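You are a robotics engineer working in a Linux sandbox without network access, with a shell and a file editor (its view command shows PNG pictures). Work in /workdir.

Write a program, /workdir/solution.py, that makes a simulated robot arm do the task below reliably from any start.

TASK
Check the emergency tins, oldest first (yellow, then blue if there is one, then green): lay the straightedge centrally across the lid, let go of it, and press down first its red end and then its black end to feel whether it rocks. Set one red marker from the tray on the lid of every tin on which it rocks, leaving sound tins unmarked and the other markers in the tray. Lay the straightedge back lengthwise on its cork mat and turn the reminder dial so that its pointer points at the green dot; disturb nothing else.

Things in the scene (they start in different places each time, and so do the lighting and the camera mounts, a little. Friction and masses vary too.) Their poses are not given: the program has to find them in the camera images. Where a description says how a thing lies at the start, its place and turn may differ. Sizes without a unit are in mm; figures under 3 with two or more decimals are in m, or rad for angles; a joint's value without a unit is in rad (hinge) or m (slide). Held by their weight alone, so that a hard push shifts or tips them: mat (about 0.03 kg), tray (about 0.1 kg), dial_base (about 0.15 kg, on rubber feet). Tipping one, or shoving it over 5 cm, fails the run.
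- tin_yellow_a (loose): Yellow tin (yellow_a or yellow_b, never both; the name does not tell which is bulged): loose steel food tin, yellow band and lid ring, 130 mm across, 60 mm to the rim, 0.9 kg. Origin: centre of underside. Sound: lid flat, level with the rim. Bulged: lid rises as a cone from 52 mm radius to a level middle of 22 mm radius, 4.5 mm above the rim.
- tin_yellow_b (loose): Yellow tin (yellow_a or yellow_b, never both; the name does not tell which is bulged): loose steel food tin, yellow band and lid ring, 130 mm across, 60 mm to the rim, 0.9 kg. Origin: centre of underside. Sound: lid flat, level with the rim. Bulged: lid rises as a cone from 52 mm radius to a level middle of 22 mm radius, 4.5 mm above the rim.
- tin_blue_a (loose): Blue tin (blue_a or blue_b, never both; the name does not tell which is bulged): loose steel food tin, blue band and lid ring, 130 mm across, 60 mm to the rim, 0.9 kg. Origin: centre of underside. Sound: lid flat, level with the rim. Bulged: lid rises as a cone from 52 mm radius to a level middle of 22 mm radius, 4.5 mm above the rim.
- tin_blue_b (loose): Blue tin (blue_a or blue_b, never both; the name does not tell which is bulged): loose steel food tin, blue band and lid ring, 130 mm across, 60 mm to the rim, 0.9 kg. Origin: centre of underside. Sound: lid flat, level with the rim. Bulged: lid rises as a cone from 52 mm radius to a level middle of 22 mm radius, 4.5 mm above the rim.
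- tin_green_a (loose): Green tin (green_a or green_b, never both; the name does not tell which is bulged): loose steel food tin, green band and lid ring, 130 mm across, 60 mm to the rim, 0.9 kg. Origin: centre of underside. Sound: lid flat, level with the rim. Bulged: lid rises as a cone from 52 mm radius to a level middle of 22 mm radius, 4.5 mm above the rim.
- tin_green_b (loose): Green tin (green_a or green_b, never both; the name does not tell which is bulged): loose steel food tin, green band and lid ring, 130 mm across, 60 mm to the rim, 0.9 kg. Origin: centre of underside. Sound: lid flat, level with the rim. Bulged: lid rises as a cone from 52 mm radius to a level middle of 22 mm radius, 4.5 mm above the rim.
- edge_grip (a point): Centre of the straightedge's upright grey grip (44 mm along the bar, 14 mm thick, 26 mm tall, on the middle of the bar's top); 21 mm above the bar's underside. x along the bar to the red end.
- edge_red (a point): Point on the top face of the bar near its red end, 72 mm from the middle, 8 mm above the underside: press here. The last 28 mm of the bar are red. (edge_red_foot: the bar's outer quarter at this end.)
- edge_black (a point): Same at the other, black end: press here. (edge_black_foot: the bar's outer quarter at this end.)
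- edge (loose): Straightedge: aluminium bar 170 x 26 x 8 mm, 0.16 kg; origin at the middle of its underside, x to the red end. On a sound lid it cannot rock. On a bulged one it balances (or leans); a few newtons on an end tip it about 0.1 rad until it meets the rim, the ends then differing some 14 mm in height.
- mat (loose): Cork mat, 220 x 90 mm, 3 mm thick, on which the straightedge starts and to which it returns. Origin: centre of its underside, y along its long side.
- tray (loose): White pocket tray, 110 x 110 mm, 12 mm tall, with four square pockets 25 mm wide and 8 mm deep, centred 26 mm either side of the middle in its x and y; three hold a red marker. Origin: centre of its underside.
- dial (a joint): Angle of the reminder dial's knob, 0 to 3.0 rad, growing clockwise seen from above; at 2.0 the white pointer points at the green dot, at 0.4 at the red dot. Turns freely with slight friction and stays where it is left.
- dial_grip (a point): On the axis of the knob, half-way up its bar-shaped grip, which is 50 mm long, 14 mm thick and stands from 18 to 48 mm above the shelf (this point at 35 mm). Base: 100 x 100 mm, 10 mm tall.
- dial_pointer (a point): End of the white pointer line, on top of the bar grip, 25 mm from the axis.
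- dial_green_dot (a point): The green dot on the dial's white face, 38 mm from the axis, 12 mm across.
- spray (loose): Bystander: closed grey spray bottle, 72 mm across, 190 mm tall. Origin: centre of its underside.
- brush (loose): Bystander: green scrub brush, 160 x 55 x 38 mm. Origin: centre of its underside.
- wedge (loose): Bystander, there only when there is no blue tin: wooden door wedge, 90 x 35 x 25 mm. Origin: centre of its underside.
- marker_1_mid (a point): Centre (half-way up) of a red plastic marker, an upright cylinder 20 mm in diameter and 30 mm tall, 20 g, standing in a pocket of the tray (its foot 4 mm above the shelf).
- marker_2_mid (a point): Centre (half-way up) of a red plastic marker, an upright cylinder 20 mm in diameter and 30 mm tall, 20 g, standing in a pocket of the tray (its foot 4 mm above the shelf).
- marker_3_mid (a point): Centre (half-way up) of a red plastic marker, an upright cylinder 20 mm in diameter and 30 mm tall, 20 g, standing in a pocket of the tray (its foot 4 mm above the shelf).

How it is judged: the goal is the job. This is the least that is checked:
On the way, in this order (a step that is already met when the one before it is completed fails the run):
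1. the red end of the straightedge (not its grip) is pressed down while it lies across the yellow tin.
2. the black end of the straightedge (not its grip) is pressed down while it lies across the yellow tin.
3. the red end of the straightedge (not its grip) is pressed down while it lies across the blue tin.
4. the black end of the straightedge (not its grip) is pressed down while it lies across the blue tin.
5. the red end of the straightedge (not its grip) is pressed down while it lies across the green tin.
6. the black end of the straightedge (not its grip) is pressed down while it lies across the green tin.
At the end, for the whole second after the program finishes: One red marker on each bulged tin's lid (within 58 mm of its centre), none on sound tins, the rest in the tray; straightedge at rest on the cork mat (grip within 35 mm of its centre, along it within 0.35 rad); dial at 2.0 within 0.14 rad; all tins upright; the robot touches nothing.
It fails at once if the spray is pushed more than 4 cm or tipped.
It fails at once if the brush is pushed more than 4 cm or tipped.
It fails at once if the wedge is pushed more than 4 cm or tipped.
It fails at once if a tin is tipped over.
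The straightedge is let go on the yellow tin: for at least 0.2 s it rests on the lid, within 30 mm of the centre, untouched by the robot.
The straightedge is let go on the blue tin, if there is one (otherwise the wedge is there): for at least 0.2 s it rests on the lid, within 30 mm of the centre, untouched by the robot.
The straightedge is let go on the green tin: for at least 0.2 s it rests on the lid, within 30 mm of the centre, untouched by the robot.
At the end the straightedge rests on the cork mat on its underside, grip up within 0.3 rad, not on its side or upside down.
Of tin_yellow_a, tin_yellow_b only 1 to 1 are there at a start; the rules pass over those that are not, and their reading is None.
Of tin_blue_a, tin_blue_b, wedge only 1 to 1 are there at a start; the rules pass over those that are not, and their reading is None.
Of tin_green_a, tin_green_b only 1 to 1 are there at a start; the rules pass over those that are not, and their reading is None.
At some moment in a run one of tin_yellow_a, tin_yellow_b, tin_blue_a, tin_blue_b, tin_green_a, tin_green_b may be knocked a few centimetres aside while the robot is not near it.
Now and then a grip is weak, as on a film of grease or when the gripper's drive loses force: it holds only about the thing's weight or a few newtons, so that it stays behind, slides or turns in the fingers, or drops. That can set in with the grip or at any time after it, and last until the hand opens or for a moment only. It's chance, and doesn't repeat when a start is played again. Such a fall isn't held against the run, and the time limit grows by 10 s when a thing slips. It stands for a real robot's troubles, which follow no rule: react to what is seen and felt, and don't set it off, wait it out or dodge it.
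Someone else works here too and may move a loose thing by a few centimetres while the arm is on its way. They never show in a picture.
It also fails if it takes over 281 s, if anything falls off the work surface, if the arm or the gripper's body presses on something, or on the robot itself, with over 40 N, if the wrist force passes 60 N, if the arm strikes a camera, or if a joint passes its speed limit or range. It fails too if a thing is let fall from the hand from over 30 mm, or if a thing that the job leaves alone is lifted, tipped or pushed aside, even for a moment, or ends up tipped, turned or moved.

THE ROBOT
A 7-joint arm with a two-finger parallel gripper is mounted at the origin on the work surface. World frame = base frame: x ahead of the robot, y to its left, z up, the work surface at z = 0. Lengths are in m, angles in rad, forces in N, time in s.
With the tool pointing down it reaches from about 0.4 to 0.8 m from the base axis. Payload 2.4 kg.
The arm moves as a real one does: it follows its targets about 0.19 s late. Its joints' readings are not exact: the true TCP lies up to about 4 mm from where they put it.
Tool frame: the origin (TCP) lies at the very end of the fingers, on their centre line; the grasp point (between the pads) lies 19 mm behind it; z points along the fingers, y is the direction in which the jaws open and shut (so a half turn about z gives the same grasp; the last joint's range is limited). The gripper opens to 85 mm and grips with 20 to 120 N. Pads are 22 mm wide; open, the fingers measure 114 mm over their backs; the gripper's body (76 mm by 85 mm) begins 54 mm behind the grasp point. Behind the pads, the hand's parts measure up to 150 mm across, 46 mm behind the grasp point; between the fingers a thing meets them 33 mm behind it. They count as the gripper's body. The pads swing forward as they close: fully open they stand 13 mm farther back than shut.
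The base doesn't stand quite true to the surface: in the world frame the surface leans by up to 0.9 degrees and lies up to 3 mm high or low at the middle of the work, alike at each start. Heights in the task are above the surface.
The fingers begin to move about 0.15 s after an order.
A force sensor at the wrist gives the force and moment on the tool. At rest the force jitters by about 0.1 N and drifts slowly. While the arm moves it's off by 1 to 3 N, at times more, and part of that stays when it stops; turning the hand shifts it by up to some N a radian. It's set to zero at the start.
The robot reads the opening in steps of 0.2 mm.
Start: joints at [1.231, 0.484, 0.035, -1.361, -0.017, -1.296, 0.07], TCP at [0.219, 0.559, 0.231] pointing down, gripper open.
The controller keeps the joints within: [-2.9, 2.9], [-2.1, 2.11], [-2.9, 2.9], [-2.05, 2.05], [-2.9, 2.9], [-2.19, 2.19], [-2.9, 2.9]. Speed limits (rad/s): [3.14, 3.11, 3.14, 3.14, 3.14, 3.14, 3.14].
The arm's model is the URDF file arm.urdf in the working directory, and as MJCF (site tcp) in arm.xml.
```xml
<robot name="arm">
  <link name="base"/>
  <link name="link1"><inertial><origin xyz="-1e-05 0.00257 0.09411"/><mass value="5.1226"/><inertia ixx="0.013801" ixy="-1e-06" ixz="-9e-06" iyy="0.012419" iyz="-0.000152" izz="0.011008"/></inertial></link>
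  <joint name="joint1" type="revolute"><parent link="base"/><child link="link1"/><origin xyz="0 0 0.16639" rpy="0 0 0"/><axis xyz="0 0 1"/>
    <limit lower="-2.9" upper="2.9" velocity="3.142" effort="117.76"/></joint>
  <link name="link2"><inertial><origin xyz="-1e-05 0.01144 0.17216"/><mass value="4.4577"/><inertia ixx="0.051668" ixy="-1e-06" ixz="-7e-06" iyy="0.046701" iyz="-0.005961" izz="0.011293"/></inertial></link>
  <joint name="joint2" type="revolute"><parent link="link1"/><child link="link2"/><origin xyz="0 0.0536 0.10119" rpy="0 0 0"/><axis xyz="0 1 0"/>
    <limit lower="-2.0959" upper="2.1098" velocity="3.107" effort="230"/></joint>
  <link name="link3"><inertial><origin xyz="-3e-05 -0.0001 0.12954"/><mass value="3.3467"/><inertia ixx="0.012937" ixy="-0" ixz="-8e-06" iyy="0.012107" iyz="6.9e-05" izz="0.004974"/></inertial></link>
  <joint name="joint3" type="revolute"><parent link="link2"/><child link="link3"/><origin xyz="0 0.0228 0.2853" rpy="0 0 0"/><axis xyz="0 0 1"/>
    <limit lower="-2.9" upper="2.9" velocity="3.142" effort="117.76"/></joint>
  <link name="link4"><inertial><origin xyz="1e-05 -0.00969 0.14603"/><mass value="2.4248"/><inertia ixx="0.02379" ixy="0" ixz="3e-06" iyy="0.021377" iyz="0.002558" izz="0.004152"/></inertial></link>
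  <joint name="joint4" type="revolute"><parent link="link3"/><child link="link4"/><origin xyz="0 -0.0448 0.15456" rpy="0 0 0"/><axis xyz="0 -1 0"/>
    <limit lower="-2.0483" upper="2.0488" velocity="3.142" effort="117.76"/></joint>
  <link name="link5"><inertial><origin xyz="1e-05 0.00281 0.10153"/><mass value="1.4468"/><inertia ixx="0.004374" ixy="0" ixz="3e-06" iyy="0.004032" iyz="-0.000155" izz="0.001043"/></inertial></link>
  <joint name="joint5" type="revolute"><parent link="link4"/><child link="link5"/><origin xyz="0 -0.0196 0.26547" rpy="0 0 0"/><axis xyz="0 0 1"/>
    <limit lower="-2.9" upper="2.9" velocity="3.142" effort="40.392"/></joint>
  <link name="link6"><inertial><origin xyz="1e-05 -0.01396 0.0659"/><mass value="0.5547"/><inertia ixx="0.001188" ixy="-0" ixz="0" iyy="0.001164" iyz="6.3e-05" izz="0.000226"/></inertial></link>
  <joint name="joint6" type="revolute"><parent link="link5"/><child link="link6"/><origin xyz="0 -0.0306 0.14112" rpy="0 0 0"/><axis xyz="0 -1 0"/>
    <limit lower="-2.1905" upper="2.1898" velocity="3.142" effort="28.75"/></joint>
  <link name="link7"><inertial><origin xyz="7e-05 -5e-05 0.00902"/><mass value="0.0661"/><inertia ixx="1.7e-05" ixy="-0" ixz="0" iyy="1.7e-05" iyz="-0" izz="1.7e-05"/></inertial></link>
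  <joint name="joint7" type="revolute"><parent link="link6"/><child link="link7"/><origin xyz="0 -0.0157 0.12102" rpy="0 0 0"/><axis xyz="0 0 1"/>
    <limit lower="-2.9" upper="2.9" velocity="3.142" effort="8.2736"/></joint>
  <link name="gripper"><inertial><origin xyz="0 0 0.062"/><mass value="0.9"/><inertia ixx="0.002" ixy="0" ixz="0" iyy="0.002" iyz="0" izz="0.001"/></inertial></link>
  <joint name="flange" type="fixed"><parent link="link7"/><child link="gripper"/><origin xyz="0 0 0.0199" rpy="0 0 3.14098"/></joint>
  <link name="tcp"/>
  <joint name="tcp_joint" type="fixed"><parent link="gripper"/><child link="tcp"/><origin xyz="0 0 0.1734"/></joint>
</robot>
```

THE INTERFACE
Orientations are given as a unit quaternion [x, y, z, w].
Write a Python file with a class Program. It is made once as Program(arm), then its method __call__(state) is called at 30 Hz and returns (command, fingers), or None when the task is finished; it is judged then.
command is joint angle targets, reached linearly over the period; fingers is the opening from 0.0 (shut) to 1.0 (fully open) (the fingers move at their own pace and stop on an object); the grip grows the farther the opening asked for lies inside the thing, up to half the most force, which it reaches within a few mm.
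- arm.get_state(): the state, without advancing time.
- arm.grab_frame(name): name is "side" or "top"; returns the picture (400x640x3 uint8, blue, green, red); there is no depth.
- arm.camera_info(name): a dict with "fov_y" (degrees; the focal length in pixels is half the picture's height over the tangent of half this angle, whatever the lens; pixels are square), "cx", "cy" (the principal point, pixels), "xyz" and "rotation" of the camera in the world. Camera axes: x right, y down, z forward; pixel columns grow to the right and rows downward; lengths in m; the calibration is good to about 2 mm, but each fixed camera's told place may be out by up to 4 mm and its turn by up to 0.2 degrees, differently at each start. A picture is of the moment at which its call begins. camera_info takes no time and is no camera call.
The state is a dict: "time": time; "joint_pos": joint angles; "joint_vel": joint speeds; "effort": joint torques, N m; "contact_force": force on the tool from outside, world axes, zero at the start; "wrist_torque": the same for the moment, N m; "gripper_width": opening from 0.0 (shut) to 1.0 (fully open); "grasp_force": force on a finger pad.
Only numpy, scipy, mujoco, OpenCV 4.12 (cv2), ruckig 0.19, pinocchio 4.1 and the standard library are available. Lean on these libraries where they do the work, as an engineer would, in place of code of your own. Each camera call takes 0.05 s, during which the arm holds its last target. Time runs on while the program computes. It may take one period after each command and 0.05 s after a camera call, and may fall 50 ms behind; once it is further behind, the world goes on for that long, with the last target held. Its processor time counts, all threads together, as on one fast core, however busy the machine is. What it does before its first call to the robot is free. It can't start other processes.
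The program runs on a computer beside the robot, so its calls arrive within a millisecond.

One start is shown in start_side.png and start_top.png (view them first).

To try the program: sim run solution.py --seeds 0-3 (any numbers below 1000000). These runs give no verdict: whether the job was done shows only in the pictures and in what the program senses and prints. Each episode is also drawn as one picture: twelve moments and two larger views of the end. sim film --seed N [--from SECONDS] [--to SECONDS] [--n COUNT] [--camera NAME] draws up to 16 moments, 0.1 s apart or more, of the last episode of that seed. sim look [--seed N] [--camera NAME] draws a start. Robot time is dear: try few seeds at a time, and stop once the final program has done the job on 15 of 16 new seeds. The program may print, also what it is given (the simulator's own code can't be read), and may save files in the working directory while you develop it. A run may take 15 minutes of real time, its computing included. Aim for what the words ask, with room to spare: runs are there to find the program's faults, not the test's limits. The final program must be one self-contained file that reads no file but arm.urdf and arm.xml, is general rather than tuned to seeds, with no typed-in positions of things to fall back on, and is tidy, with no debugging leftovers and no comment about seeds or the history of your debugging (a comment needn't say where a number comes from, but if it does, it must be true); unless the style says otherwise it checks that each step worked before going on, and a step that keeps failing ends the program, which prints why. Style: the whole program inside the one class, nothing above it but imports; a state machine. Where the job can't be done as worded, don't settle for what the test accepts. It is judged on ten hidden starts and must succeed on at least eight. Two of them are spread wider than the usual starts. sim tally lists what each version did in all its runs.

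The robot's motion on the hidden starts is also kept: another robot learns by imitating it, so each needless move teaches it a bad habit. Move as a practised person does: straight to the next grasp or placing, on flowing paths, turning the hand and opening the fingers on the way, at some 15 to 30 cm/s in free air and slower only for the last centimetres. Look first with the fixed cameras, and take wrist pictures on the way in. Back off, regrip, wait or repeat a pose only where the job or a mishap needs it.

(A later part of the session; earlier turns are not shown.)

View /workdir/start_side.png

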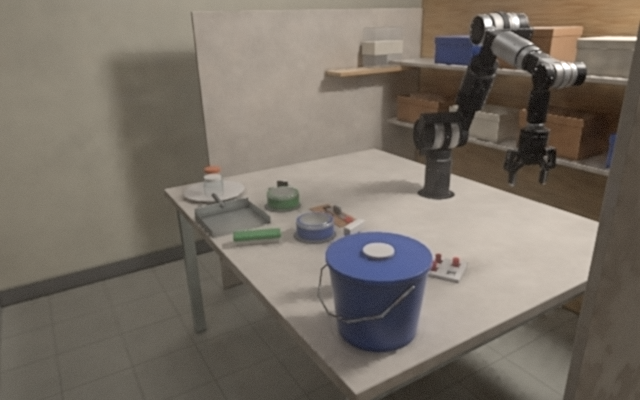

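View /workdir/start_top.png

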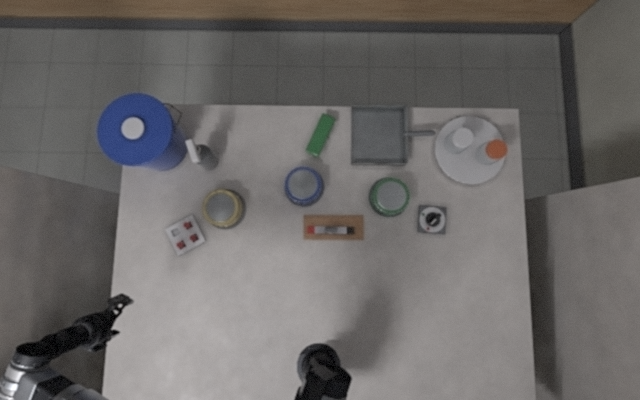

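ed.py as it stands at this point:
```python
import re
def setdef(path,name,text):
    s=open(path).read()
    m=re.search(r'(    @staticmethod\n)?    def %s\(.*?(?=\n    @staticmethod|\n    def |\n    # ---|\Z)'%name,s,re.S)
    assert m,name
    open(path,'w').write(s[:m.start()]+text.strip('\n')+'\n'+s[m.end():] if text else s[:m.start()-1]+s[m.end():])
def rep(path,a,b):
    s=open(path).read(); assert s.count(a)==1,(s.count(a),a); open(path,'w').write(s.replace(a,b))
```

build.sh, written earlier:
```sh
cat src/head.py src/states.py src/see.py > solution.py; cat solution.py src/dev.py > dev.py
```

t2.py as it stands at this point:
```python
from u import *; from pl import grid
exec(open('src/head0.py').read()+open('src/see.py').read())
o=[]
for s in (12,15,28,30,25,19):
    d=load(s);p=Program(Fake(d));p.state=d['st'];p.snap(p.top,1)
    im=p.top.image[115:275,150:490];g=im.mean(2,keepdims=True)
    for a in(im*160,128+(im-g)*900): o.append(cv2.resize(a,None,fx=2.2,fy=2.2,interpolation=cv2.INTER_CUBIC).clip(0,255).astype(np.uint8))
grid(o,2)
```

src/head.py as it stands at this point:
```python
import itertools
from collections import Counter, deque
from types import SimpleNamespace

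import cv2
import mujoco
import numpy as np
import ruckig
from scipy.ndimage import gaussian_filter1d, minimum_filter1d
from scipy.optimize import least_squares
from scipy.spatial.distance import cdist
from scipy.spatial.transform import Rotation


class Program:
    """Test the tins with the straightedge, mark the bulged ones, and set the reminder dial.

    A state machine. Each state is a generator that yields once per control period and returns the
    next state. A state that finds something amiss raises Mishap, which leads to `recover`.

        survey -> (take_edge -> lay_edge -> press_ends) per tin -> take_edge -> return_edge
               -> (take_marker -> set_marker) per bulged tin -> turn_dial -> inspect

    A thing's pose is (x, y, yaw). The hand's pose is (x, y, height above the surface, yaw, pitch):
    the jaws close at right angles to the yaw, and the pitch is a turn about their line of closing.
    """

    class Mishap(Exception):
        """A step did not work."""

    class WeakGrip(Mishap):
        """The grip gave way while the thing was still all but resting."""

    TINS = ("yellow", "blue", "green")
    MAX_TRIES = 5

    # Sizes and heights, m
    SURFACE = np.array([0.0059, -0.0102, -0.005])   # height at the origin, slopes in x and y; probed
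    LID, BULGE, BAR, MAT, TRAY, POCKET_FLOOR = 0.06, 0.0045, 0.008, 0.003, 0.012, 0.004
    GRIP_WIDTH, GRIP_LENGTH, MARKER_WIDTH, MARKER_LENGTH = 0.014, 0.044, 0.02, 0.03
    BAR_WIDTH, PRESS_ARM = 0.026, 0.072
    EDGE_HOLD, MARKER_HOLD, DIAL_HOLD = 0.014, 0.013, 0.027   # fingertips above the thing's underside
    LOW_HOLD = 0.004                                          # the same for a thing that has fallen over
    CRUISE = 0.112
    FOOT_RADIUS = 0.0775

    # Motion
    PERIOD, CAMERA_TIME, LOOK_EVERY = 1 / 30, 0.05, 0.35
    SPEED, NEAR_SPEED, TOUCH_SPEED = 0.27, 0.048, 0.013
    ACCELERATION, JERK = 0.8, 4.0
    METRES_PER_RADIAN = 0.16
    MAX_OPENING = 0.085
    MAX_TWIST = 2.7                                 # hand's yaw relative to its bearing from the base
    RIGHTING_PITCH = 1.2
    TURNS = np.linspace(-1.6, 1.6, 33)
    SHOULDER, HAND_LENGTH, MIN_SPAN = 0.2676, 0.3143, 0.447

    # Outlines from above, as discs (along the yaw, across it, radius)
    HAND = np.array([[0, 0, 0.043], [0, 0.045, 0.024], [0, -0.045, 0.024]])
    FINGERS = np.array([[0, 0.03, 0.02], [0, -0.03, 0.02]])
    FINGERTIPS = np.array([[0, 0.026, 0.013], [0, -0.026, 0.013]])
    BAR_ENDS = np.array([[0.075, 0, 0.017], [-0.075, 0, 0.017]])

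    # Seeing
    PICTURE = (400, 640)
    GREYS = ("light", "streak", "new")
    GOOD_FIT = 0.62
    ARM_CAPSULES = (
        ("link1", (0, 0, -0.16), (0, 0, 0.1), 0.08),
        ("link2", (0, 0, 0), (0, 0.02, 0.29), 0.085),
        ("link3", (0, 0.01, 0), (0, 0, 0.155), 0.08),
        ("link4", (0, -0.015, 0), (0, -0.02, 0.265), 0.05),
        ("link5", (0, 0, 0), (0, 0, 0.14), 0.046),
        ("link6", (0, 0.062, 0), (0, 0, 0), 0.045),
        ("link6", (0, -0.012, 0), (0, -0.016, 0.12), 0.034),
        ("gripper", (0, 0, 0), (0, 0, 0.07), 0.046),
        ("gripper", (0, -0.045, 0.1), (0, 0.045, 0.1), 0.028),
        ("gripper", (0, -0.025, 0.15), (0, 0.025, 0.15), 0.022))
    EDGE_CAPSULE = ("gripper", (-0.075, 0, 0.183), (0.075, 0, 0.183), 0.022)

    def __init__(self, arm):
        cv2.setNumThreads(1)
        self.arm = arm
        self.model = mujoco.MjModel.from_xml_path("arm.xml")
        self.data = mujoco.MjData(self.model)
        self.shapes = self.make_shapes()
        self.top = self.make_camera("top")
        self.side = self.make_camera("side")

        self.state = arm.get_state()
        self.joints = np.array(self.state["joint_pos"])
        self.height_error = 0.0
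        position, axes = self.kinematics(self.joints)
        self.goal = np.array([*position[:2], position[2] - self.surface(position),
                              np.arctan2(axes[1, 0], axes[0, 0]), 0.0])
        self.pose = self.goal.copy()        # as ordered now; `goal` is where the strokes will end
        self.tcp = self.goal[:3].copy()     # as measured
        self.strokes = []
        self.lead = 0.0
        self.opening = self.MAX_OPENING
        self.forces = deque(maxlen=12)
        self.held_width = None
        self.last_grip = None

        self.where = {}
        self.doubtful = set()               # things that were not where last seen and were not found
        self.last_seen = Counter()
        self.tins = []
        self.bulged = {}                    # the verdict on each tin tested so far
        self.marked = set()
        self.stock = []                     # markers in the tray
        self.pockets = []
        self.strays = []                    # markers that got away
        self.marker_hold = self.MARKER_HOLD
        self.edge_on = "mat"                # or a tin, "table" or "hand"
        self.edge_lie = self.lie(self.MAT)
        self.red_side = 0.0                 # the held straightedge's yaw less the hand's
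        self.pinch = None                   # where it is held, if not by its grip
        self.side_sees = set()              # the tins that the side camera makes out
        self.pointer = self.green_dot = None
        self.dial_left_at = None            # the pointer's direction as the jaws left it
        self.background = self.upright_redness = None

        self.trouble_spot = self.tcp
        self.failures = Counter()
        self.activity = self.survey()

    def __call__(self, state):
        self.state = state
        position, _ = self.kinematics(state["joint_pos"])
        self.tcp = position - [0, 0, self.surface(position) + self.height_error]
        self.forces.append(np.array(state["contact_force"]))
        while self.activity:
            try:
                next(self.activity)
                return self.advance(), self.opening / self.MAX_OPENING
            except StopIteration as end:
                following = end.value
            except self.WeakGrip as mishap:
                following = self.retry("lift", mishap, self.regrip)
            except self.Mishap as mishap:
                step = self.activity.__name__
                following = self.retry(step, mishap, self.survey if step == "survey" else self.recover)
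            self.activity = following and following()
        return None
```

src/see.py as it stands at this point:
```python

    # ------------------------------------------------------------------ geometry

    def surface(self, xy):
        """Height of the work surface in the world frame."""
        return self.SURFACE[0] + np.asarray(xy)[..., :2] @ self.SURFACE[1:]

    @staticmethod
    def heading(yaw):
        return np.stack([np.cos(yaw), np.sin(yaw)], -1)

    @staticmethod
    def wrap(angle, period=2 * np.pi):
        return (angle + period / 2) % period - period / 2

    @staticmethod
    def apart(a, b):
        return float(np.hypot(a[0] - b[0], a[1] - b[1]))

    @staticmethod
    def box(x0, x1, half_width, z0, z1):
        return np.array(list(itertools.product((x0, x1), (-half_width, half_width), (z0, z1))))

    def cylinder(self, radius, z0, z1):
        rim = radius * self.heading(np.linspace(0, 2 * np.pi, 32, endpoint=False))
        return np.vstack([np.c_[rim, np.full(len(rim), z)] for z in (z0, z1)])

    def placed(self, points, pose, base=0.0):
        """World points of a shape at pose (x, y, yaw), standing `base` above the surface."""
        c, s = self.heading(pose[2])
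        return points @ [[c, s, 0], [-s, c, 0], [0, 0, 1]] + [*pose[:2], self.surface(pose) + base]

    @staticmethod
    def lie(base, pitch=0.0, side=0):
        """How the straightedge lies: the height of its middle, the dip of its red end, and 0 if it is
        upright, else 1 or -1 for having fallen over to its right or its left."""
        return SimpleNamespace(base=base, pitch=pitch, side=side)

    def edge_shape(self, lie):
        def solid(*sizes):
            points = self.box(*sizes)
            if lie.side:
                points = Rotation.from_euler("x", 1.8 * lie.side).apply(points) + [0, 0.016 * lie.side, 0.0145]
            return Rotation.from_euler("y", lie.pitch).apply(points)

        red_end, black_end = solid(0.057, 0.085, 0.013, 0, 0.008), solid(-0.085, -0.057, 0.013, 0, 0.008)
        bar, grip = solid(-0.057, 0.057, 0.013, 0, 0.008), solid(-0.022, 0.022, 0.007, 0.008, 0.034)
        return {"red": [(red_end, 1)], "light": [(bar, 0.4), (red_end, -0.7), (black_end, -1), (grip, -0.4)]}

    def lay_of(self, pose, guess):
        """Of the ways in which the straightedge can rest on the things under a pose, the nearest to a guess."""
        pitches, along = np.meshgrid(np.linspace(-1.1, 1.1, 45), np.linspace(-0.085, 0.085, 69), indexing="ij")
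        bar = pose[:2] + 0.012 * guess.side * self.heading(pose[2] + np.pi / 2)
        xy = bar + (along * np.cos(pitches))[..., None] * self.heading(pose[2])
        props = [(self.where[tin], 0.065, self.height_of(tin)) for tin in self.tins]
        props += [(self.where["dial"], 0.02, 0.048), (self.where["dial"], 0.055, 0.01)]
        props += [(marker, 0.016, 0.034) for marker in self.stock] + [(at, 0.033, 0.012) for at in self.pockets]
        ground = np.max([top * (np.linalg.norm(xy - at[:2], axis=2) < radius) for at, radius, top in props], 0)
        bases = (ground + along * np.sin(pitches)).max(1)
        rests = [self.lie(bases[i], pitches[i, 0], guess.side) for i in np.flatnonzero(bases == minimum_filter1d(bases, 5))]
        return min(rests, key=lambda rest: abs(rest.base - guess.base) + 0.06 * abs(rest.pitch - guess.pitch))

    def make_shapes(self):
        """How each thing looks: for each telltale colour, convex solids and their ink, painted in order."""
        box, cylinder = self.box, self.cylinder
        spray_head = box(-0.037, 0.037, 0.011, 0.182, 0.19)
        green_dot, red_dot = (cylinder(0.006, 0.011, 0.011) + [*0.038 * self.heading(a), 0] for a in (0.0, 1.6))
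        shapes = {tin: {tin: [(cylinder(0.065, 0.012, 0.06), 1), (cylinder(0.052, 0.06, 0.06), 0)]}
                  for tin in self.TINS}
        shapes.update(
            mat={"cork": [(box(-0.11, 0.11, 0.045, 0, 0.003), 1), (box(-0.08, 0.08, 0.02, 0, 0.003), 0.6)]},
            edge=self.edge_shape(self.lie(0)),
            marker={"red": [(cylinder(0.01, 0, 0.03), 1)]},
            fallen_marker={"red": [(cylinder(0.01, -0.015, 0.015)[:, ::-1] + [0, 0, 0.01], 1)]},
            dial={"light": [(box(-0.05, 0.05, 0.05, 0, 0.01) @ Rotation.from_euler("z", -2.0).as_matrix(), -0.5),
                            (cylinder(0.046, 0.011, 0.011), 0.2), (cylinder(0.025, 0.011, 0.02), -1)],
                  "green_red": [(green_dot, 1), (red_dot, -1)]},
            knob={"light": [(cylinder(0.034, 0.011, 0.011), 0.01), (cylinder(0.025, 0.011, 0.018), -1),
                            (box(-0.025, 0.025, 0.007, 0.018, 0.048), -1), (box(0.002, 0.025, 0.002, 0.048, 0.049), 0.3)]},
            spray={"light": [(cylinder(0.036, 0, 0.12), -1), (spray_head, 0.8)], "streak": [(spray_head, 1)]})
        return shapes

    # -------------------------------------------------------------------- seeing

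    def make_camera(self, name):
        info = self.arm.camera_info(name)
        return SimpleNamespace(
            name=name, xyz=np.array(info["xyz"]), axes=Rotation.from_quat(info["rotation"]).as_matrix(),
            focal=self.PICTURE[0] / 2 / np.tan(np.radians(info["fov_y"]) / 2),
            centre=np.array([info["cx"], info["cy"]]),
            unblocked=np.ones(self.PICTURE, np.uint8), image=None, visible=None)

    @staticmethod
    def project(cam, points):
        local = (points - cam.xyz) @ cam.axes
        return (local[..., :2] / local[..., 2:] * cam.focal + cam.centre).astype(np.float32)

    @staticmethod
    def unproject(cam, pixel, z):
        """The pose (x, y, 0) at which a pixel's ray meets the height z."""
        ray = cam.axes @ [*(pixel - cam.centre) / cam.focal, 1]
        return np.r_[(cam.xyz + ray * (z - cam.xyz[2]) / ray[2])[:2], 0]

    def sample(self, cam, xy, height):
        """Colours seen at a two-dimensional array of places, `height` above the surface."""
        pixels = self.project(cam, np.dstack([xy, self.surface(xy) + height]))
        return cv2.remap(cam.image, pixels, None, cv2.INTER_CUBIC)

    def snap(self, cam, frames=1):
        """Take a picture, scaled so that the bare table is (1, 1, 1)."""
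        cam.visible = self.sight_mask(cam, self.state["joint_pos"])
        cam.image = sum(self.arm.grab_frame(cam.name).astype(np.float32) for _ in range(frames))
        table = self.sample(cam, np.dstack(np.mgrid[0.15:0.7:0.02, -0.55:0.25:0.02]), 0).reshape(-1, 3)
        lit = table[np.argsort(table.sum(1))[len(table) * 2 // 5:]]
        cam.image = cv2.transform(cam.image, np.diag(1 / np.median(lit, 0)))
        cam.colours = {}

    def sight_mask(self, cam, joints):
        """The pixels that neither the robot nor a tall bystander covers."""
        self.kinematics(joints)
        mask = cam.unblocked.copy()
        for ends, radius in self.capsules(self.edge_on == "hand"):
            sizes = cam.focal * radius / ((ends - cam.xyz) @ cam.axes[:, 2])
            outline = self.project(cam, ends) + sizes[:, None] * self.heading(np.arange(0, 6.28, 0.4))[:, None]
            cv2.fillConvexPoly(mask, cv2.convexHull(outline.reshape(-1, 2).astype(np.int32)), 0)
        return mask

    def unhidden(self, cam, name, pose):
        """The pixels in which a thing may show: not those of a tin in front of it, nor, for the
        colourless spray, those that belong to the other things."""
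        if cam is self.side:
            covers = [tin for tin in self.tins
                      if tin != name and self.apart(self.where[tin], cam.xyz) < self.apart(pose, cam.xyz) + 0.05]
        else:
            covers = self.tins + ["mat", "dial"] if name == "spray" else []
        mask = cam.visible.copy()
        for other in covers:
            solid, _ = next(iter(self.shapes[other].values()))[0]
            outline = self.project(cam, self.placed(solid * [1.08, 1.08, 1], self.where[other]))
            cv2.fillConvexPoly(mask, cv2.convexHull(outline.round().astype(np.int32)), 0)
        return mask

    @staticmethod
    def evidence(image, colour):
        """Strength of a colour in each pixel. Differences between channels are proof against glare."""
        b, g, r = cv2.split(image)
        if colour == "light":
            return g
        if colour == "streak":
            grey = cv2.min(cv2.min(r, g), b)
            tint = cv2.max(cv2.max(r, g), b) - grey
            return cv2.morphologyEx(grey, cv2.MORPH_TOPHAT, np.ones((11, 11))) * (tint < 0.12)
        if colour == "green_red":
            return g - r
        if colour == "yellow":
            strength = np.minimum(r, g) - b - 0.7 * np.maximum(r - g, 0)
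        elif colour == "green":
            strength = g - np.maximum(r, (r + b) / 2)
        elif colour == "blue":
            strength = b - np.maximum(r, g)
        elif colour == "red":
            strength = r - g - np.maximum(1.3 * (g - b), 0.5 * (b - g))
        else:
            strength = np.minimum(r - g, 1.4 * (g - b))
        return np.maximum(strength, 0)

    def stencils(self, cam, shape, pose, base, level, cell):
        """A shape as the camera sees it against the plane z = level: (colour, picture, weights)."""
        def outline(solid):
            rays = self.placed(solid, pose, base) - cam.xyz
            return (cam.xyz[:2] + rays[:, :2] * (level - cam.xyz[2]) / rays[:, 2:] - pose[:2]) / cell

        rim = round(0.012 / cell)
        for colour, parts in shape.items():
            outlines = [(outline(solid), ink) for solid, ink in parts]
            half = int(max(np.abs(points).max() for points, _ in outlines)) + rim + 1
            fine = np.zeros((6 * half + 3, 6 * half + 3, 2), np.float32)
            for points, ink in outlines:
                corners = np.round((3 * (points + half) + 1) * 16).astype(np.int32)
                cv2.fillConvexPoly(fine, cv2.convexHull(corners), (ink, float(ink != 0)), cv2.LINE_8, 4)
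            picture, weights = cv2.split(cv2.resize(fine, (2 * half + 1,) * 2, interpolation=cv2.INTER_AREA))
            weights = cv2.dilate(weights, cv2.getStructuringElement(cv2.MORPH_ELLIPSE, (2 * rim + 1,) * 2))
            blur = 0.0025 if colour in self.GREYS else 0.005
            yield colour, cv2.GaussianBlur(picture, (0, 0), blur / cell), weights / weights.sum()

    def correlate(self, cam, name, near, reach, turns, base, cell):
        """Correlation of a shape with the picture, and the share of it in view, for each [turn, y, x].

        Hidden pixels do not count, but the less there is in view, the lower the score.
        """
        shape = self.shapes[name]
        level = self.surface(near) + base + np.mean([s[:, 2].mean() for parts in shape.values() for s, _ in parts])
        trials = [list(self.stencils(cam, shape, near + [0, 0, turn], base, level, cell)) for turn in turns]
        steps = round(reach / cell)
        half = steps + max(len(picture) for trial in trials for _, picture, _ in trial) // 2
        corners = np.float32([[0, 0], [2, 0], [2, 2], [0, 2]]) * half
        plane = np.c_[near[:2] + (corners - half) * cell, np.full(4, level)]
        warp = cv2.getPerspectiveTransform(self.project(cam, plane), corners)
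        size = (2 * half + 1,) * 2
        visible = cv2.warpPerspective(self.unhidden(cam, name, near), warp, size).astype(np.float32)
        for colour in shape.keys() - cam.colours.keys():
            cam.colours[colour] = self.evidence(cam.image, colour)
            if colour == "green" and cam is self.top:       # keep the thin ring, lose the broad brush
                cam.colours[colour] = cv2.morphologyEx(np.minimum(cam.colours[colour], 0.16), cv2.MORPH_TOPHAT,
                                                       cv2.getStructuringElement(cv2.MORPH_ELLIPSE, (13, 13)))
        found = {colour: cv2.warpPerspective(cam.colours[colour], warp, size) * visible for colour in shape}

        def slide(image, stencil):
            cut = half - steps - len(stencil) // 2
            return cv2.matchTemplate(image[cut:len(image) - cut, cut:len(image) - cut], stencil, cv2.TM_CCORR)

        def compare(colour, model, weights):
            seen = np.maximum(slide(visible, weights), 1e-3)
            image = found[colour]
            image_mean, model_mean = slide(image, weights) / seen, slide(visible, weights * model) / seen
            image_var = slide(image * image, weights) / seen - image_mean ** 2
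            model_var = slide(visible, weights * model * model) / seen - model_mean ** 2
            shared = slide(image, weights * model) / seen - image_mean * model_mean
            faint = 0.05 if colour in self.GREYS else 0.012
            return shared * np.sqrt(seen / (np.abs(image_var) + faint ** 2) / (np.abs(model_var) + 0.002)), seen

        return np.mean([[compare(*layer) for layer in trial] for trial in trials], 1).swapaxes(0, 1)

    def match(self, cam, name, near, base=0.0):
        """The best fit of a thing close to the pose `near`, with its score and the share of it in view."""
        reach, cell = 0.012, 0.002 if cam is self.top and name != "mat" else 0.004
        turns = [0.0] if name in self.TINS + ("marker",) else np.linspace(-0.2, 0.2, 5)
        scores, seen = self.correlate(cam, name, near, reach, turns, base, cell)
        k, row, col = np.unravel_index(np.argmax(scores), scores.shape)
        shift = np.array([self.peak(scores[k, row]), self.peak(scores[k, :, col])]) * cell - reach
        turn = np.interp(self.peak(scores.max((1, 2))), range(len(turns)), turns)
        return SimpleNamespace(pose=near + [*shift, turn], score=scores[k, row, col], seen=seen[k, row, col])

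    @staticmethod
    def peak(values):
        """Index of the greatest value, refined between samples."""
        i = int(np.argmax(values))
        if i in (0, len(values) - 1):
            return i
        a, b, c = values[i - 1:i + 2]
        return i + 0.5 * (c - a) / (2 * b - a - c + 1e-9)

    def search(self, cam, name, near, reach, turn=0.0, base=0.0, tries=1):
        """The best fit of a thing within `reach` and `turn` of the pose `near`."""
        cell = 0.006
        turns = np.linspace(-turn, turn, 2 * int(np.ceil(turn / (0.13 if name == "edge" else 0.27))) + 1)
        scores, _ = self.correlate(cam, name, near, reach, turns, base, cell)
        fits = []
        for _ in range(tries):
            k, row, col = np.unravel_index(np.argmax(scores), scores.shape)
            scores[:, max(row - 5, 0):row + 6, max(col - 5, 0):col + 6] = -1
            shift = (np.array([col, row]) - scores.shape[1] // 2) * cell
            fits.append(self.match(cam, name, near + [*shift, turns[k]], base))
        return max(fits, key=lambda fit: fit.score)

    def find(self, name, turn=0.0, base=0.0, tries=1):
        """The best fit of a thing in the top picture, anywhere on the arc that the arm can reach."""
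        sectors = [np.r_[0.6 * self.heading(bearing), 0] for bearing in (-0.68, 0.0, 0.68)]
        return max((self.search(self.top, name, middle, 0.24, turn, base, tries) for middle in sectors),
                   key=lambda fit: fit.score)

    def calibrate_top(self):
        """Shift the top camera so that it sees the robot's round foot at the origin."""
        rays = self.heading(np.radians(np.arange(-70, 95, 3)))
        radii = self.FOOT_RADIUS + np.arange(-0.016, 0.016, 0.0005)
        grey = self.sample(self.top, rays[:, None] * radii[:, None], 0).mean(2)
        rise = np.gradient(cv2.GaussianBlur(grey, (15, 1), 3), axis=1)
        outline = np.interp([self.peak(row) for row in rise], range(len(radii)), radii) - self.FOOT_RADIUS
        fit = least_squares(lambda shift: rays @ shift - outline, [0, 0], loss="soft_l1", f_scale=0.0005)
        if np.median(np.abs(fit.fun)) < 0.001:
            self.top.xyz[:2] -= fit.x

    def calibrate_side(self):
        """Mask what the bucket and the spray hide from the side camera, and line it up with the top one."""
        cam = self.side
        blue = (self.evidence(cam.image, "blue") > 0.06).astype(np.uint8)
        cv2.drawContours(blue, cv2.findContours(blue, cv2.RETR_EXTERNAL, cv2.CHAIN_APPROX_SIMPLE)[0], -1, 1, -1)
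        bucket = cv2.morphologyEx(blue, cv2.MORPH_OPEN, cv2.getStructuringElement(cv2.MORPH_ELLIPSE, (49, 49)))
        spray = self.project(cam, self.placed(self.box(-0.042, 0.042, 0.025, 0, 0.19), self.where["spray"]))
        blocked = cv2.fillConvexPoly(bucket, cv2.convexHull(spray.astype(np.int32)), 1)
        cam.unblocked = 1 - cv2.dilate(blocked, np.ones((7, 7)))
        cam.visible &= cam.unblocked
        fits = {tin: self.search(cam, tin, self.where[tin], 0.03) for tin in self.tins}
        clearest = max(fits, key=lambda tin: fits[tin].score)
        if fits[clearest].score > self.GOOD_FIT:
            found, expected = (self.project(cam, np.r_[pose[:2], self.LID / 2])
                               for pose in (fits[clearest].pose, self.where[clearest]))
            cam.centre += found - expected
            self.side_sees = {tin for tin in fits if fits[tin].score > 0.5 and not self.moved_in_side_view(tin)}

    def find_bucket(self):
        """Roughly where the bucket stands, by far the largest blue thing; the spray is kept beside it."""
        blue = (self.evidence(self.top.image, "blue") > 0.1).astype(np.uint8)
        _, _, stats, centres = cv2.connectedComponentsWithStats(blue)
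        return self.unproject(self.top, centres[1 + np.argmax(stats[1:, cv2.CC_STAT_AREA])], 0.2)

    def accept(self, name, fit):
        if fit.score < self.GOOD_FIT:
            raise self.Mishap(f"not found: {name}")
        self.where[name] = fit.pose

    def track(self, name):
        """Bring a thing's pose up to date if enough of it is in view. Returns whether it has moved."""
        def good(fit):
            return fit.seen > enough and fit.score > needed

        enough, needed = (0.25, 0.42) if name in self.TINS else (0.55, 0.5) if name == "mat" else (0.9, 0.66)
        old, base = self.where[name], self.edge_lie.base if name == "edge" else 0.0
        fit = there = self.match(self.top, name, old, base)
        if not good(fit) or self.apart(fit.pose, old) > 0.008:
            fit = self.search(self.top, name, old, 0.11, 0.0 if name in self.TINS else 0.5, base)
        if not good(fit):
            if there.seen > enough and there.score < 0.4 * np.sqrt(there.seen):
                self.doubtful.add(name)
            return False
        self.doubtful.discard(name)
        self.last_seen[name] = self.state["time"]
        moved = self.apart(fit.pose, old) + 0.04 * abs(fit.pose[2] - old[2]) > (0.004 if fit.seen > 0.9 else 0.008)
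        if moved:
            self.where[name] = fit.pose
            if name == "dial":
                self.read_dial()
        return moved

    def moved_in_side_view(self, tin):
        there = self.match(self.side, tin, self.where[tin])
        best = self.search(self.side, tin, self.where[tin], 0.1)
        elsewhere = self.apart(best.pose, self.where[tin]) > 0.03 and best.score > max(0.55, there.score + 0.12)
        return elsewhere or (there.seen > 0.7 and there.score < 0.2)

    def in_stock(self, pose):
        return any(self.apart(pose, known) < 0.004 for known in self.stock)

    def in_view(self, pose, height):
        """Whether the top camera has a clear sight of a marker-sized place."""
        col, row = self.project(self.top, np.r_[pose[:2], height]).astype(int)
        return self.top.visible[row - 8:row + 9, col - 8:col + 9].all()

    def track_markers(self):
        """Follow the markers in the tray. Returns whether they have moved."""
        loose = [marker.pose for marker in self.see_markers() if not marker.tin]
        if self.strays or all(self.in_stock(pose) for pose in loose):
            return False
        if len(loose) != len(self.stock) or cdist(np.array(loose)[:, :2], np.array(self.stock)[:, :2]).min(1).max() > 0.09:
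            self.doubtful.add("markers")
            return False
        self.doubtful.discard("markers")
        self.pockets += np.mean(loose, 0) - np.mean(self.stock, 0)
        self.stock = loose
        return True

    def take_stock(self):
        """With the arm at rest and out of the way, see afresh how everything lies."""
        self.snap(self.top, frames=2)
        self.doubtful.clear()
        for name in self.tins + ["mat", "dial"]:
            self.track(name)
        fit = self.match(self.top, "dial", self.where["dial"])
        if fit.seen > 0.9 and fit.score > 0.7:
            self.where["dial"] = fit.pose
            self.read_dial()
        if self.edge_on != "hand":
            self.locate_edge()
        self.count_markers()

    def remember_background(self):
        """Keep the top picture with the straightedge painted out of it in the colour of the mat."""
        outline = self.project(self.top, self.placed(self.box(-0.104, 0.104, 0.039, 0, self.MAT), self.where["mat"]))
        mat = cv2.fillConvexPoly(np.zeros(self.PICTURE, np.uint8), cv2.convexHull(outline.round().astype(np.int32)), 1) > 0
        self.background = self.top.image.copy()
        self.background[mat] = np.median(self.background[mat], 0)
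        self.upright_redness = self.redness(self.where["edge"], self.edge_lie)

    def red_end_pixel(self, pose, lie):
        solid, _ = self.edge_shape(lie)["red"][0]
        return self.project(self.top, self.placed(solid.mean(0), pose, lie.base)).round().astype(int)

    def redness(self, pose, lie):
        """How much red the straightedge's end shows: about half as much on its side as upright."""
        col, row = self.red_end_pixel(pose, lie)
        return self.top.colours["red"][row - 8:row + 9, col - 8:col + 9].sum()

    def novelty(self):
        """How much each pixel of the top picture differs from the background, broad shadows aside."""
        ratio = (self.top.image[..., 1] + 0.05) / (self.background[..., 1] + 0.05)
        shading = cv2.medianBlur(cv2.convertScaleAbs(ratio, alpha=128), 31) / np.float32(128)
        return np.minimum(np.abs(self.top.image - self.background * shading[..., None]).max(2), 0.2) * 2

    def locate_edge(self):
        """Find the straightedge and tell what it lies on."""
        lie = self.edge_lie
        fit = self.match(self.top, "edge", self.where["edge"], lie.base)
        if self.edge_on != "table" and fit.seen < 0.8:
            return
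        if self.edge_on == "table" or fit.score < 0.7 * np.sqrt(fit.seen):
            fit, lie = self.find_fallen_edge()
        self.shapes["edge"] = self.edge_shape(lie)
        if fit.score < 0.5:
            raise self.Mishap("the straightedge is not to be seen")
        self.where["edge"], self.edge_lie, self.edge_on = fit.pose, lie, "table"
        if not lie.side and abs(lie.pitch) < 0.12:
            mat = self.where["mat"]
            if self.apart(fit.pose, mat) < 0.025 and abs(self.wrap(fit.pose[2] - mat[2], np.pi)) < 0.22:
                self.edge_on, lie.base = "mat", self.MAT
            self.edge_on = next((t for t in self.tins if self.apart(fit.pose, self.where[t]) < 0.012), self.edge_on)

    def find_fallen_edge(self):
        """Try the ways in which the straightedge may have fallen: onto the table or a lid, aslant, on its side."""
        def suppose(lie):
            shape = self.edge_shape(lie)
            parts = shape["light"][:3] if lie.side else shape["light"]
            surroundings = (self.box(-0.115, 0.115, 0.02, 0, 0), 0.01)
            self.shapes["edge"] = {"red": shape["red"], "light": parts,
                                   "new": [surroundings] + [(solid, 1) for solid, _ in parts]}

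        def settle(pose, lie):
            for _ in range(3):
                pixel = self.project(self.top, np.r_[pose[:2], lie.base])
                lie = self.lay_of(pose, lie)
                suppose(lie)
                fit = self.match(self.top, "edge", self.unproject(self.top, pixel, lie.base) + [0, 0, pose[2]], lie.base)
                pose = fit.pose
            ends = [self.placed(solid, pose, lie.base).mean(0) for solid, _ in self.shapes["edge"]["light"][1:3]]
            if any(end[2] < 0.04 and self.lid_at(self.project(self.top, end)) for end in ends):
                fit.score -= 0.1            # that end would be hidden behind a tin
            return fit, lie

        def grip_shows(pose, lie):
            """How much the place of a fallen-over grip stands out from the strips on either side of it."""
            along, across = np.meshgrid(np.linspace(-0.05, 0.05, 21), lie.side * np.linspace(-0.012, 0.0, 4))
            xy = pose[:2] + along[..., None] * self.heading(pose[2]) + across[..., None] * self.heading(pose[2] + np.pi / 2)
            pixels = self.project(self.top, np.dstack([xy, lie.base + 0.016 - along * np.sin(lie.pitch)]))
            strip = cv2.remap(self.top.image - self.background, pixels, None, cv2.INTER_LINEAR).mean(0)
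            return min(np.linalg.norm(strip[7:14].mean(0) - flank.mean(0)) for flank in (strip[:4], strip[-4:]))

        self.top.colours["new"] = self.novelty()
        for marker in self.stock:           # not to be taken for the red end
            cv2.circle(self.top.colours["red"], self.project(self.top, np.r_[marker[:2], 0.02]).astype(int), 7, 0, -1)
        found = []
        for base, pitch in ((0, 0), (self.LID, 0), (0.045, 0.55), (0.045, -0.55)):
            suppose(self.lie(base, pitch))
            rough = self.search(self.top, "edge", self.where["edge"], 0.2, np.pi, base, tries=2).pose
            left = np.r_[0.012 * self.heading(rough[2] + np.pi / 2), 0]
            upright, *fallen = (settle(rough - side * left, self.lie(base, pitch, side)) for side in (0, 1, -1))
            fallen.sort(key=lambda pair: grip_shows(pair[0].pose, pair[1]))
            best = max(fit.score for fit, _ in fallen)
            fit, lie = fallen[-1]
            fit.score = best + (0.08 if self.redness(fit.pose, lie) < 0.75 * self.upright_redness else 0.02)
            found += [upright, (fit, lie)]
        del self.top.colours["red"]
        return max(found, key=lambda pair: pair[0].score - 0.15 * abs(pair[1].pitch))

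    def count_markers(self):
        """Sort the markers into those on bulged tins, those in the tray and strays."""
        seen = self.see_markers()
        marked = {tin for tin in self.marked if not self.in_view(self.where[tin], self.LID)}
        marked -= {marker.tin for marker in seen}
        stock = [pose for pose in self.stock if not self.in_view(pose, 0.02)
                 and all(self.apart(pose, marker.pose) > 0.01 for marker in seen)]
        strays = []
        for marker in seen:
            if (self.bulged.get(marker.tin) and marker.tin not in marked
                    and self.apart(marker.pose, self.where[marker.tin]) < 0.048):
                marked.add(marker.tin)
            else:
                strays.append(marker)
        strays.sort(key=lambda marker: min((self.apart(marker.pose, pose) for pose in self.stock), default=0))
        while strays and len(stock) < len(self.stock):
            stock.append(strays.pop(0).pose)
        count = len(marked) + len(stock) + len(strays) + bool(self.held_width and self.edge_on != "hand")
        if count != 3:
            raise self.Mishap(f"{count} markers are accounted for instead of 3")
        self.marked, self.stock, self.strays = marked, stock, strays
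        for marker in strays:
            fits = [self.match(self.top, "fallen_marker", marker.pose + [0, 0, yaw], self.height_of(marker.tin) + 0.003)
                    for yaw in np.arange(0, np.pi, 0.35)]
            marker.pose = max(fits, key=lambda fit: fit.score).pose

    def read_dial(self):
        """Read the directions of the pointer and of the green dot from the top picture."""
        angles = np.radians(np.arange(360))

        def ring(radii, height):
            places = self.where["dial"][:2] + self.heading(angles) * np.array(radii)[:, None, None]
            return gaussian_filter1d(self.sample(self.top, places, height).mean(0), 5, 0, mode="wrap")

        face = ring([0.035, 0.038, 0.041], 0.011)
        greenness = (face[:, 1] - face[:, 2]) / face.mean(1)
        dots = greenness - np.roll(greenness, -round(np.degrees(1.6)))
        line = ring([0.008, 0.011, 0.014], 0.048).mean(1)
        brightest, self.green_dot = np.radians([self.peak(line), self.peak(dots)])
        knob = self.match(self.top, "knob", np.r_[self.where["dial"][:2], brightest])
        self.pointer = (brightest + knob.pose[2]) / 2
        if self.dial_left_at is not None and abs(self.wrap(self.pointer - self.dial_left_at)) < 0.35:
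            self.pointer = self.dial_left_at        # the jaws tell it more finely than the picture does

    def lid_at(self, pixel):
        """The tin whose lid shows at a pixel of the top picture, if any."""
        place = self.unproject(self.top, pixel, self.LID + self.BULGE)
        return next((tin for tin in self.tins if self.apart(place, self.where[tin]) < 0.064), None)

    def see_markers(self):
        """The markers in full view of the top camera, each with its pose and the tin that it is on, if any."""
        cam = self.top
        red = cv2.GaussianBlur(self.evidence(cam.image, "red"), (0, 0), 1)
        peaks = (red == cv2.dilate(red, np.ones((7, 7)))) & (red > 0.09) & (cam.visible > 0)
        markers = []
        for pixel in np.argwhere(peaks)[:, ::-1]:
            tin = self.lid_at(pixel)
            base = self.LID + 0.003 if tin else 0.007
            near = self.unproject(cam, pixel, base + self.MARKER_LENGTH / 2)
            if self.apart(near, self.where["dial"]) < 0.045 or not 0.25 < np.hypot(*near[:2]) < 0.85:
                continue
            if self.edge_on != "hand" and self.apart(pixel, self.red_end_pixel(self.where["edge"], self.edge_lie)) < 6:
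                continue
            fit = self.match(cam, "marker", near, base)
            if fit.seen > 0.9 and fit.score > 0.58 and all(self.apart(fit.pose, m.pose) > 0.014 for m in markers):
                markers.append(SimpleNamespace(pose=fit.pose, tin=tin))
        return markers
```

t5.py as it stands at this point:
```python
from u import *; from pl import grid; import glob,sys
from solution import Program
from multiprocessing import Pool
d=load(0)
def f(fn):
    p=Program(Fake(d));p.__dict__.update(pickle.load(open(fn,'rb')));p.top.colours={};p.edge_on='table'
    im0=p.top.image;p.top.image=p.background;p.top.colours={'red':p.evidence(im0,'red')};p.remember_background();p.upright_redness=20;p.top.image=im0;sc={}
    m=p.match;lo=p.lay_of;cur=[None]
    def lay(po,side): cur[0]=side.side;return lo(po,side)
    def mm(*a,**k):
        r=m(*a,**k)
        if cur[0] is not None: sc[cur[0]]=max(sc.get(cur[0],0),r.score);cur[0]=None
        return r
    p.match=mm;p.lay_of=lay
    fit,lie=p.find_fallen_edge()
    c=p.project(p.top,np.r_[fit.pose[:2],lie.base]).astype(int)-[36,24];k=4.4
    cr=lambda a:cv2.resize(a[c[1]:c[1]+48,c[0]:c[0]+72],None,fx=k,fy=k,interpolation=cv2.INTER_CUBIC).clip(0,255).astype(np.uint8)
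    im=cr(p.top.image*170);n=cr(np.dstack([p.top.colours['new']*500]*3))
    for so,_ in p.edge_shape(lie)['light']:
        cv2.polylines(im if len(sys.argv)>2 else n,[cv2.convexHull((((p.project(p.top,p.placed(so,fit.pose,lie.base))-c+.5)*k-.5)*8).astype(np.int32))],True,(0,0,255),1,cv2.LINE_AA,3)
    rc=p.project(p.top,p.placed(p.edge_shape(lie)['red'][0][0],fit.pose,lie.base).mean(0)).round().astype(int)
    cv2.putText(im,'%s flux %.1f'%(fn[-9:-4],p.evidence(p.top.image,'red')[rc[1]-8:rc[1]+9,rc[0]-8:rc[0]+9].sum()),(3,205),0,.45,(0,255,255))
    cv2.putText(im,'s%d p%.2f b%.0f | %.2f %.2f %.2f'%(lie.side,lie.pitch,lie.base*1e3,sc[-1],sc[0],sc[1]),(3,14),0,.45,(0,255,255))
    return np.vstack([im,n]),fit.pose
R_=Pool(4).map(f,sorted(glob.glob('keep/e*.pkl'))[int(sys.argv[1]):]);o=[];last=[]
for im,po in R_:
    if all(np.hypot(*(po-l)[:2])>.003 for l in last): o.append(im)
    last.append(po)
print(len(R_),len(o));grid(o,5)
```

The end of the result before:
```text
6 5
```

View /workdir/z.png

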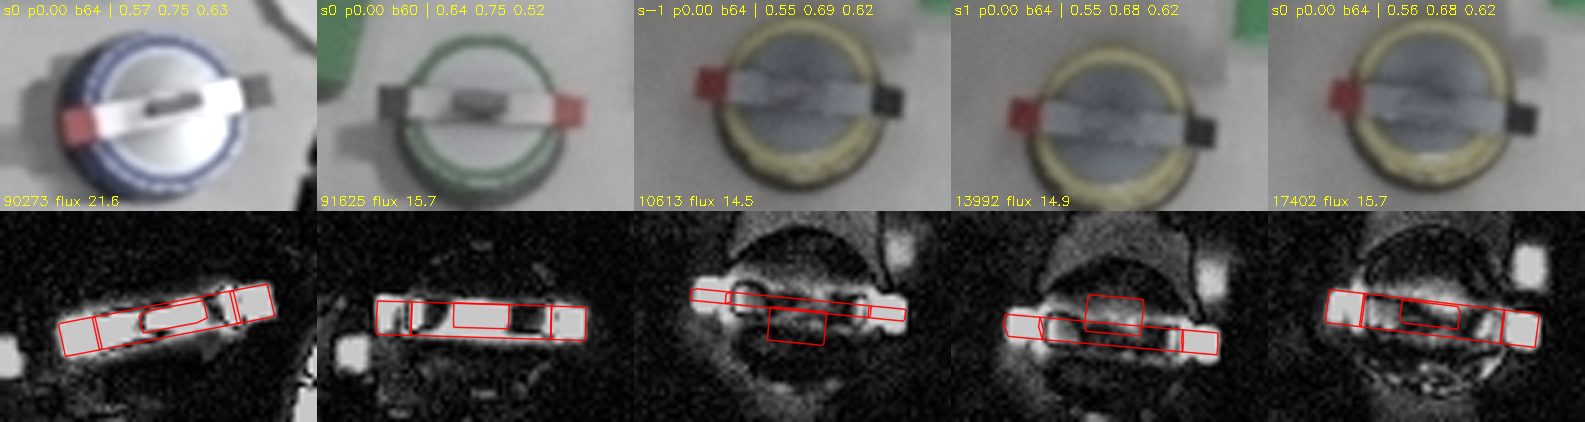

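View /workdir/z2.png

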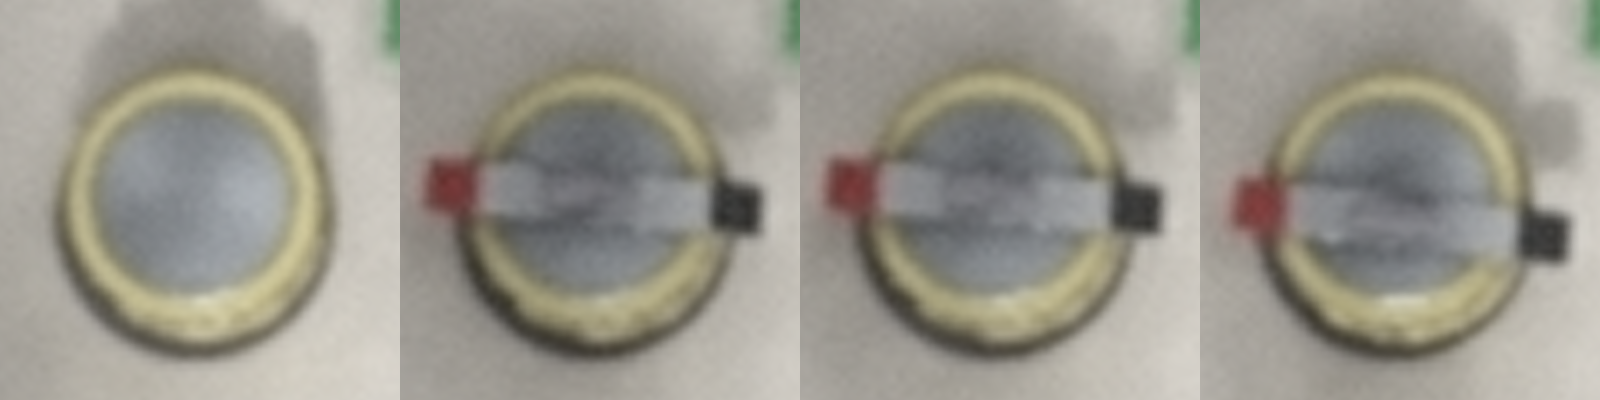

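```bash
cd /workdir; python - <<'E'
from ed import *
H,S,P='src/head.py','src/states.py','src/see.py'
rep(H,'self.background = self.upright_redness = None','self.background = None')
rep(P,'        self.upright_redness = self.redness(self.where["edge"], self.edge_lie)\n','')
setdef(P,'redness','''
    def squareness(self, pose, lie):
        """Width over length of the red end in the top picture: near 1 upright, less on its side."""
        col, row = self.red_end_pixel(pose, lie)
        patch = cv2.getRectSubPix(self.top.colours["red"], (17, 17), (int(col), int(row)))
        spread = np.cov(np.mgrid[:17, :17][::-1].reshape(2, -1), bias=True,
                        aweights=np.maximum(patch - 0.3 * patch.max(), 1e-9).ravel())
        along = self.red_end_pixel(pose, lie) - self.red_end_pixel(pose + [0, 0, np.pi], lie)
        across = along[::-1] * [1, -1]
        return np.sqrt((across @ spread @ across) / (along @ spread @ along))
''')
rep(P,'(0.08 if self.redness(fit.pose, lie) < 0.75 * self.upright_redness else 0.02)','0.05')
rep('t5.py',"p.evidence(p.top.image,'red')[rc[1]-8:rc[1]+9,rc[0]-8:rc[0]+9].sum()","100*p.squareness(fit.pose,lie)")
rep('t5.py',"    return np.vstack([im,n]),fit.pose","    print('%.2f %d %s'%(p.squareness(fit.pose,lie),lie.side,fn[-9:-4]),flush=True);return im,fit.pose")
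E
sh build.sh; python t5.py 0 | sort | tr '\n' '|'
```

```text
multiprocessing.pool.RemoteTraceback: 
"""
Traceback (most recent call last):
  File "/workdir/t5.py", line 22, in f
    cv2.putText(im,'%s flux %.1f'%(fn[-9:-4],100*p.squareness(fit.pose,lie)),(3,205),0,.45,(0,255,255))
                                                 ~~~~~~~~~~~~^^^^^^^^^^^^^^
  File "/workdir/solution.py", line 1191, in squareness
    patch = cv2.getRectSubPix(self.top.colours["red"], (17, 17), (int(col), int(row)))
                              ~~~~~~~~~~~~~~~~^^^^^^^
KeyError: 'red'
"""

The above exception was the direct cause of the following exception:

Traceback (most recent call last):
  File "/workdir/t5.py", line 25, in <module>
    R_=Pool(4).map(f,sorted(glob.glob('keep/e*.pkl'))[int(sys.argv[1]):]);o=[];last=[]
KeyError: 'red'
```

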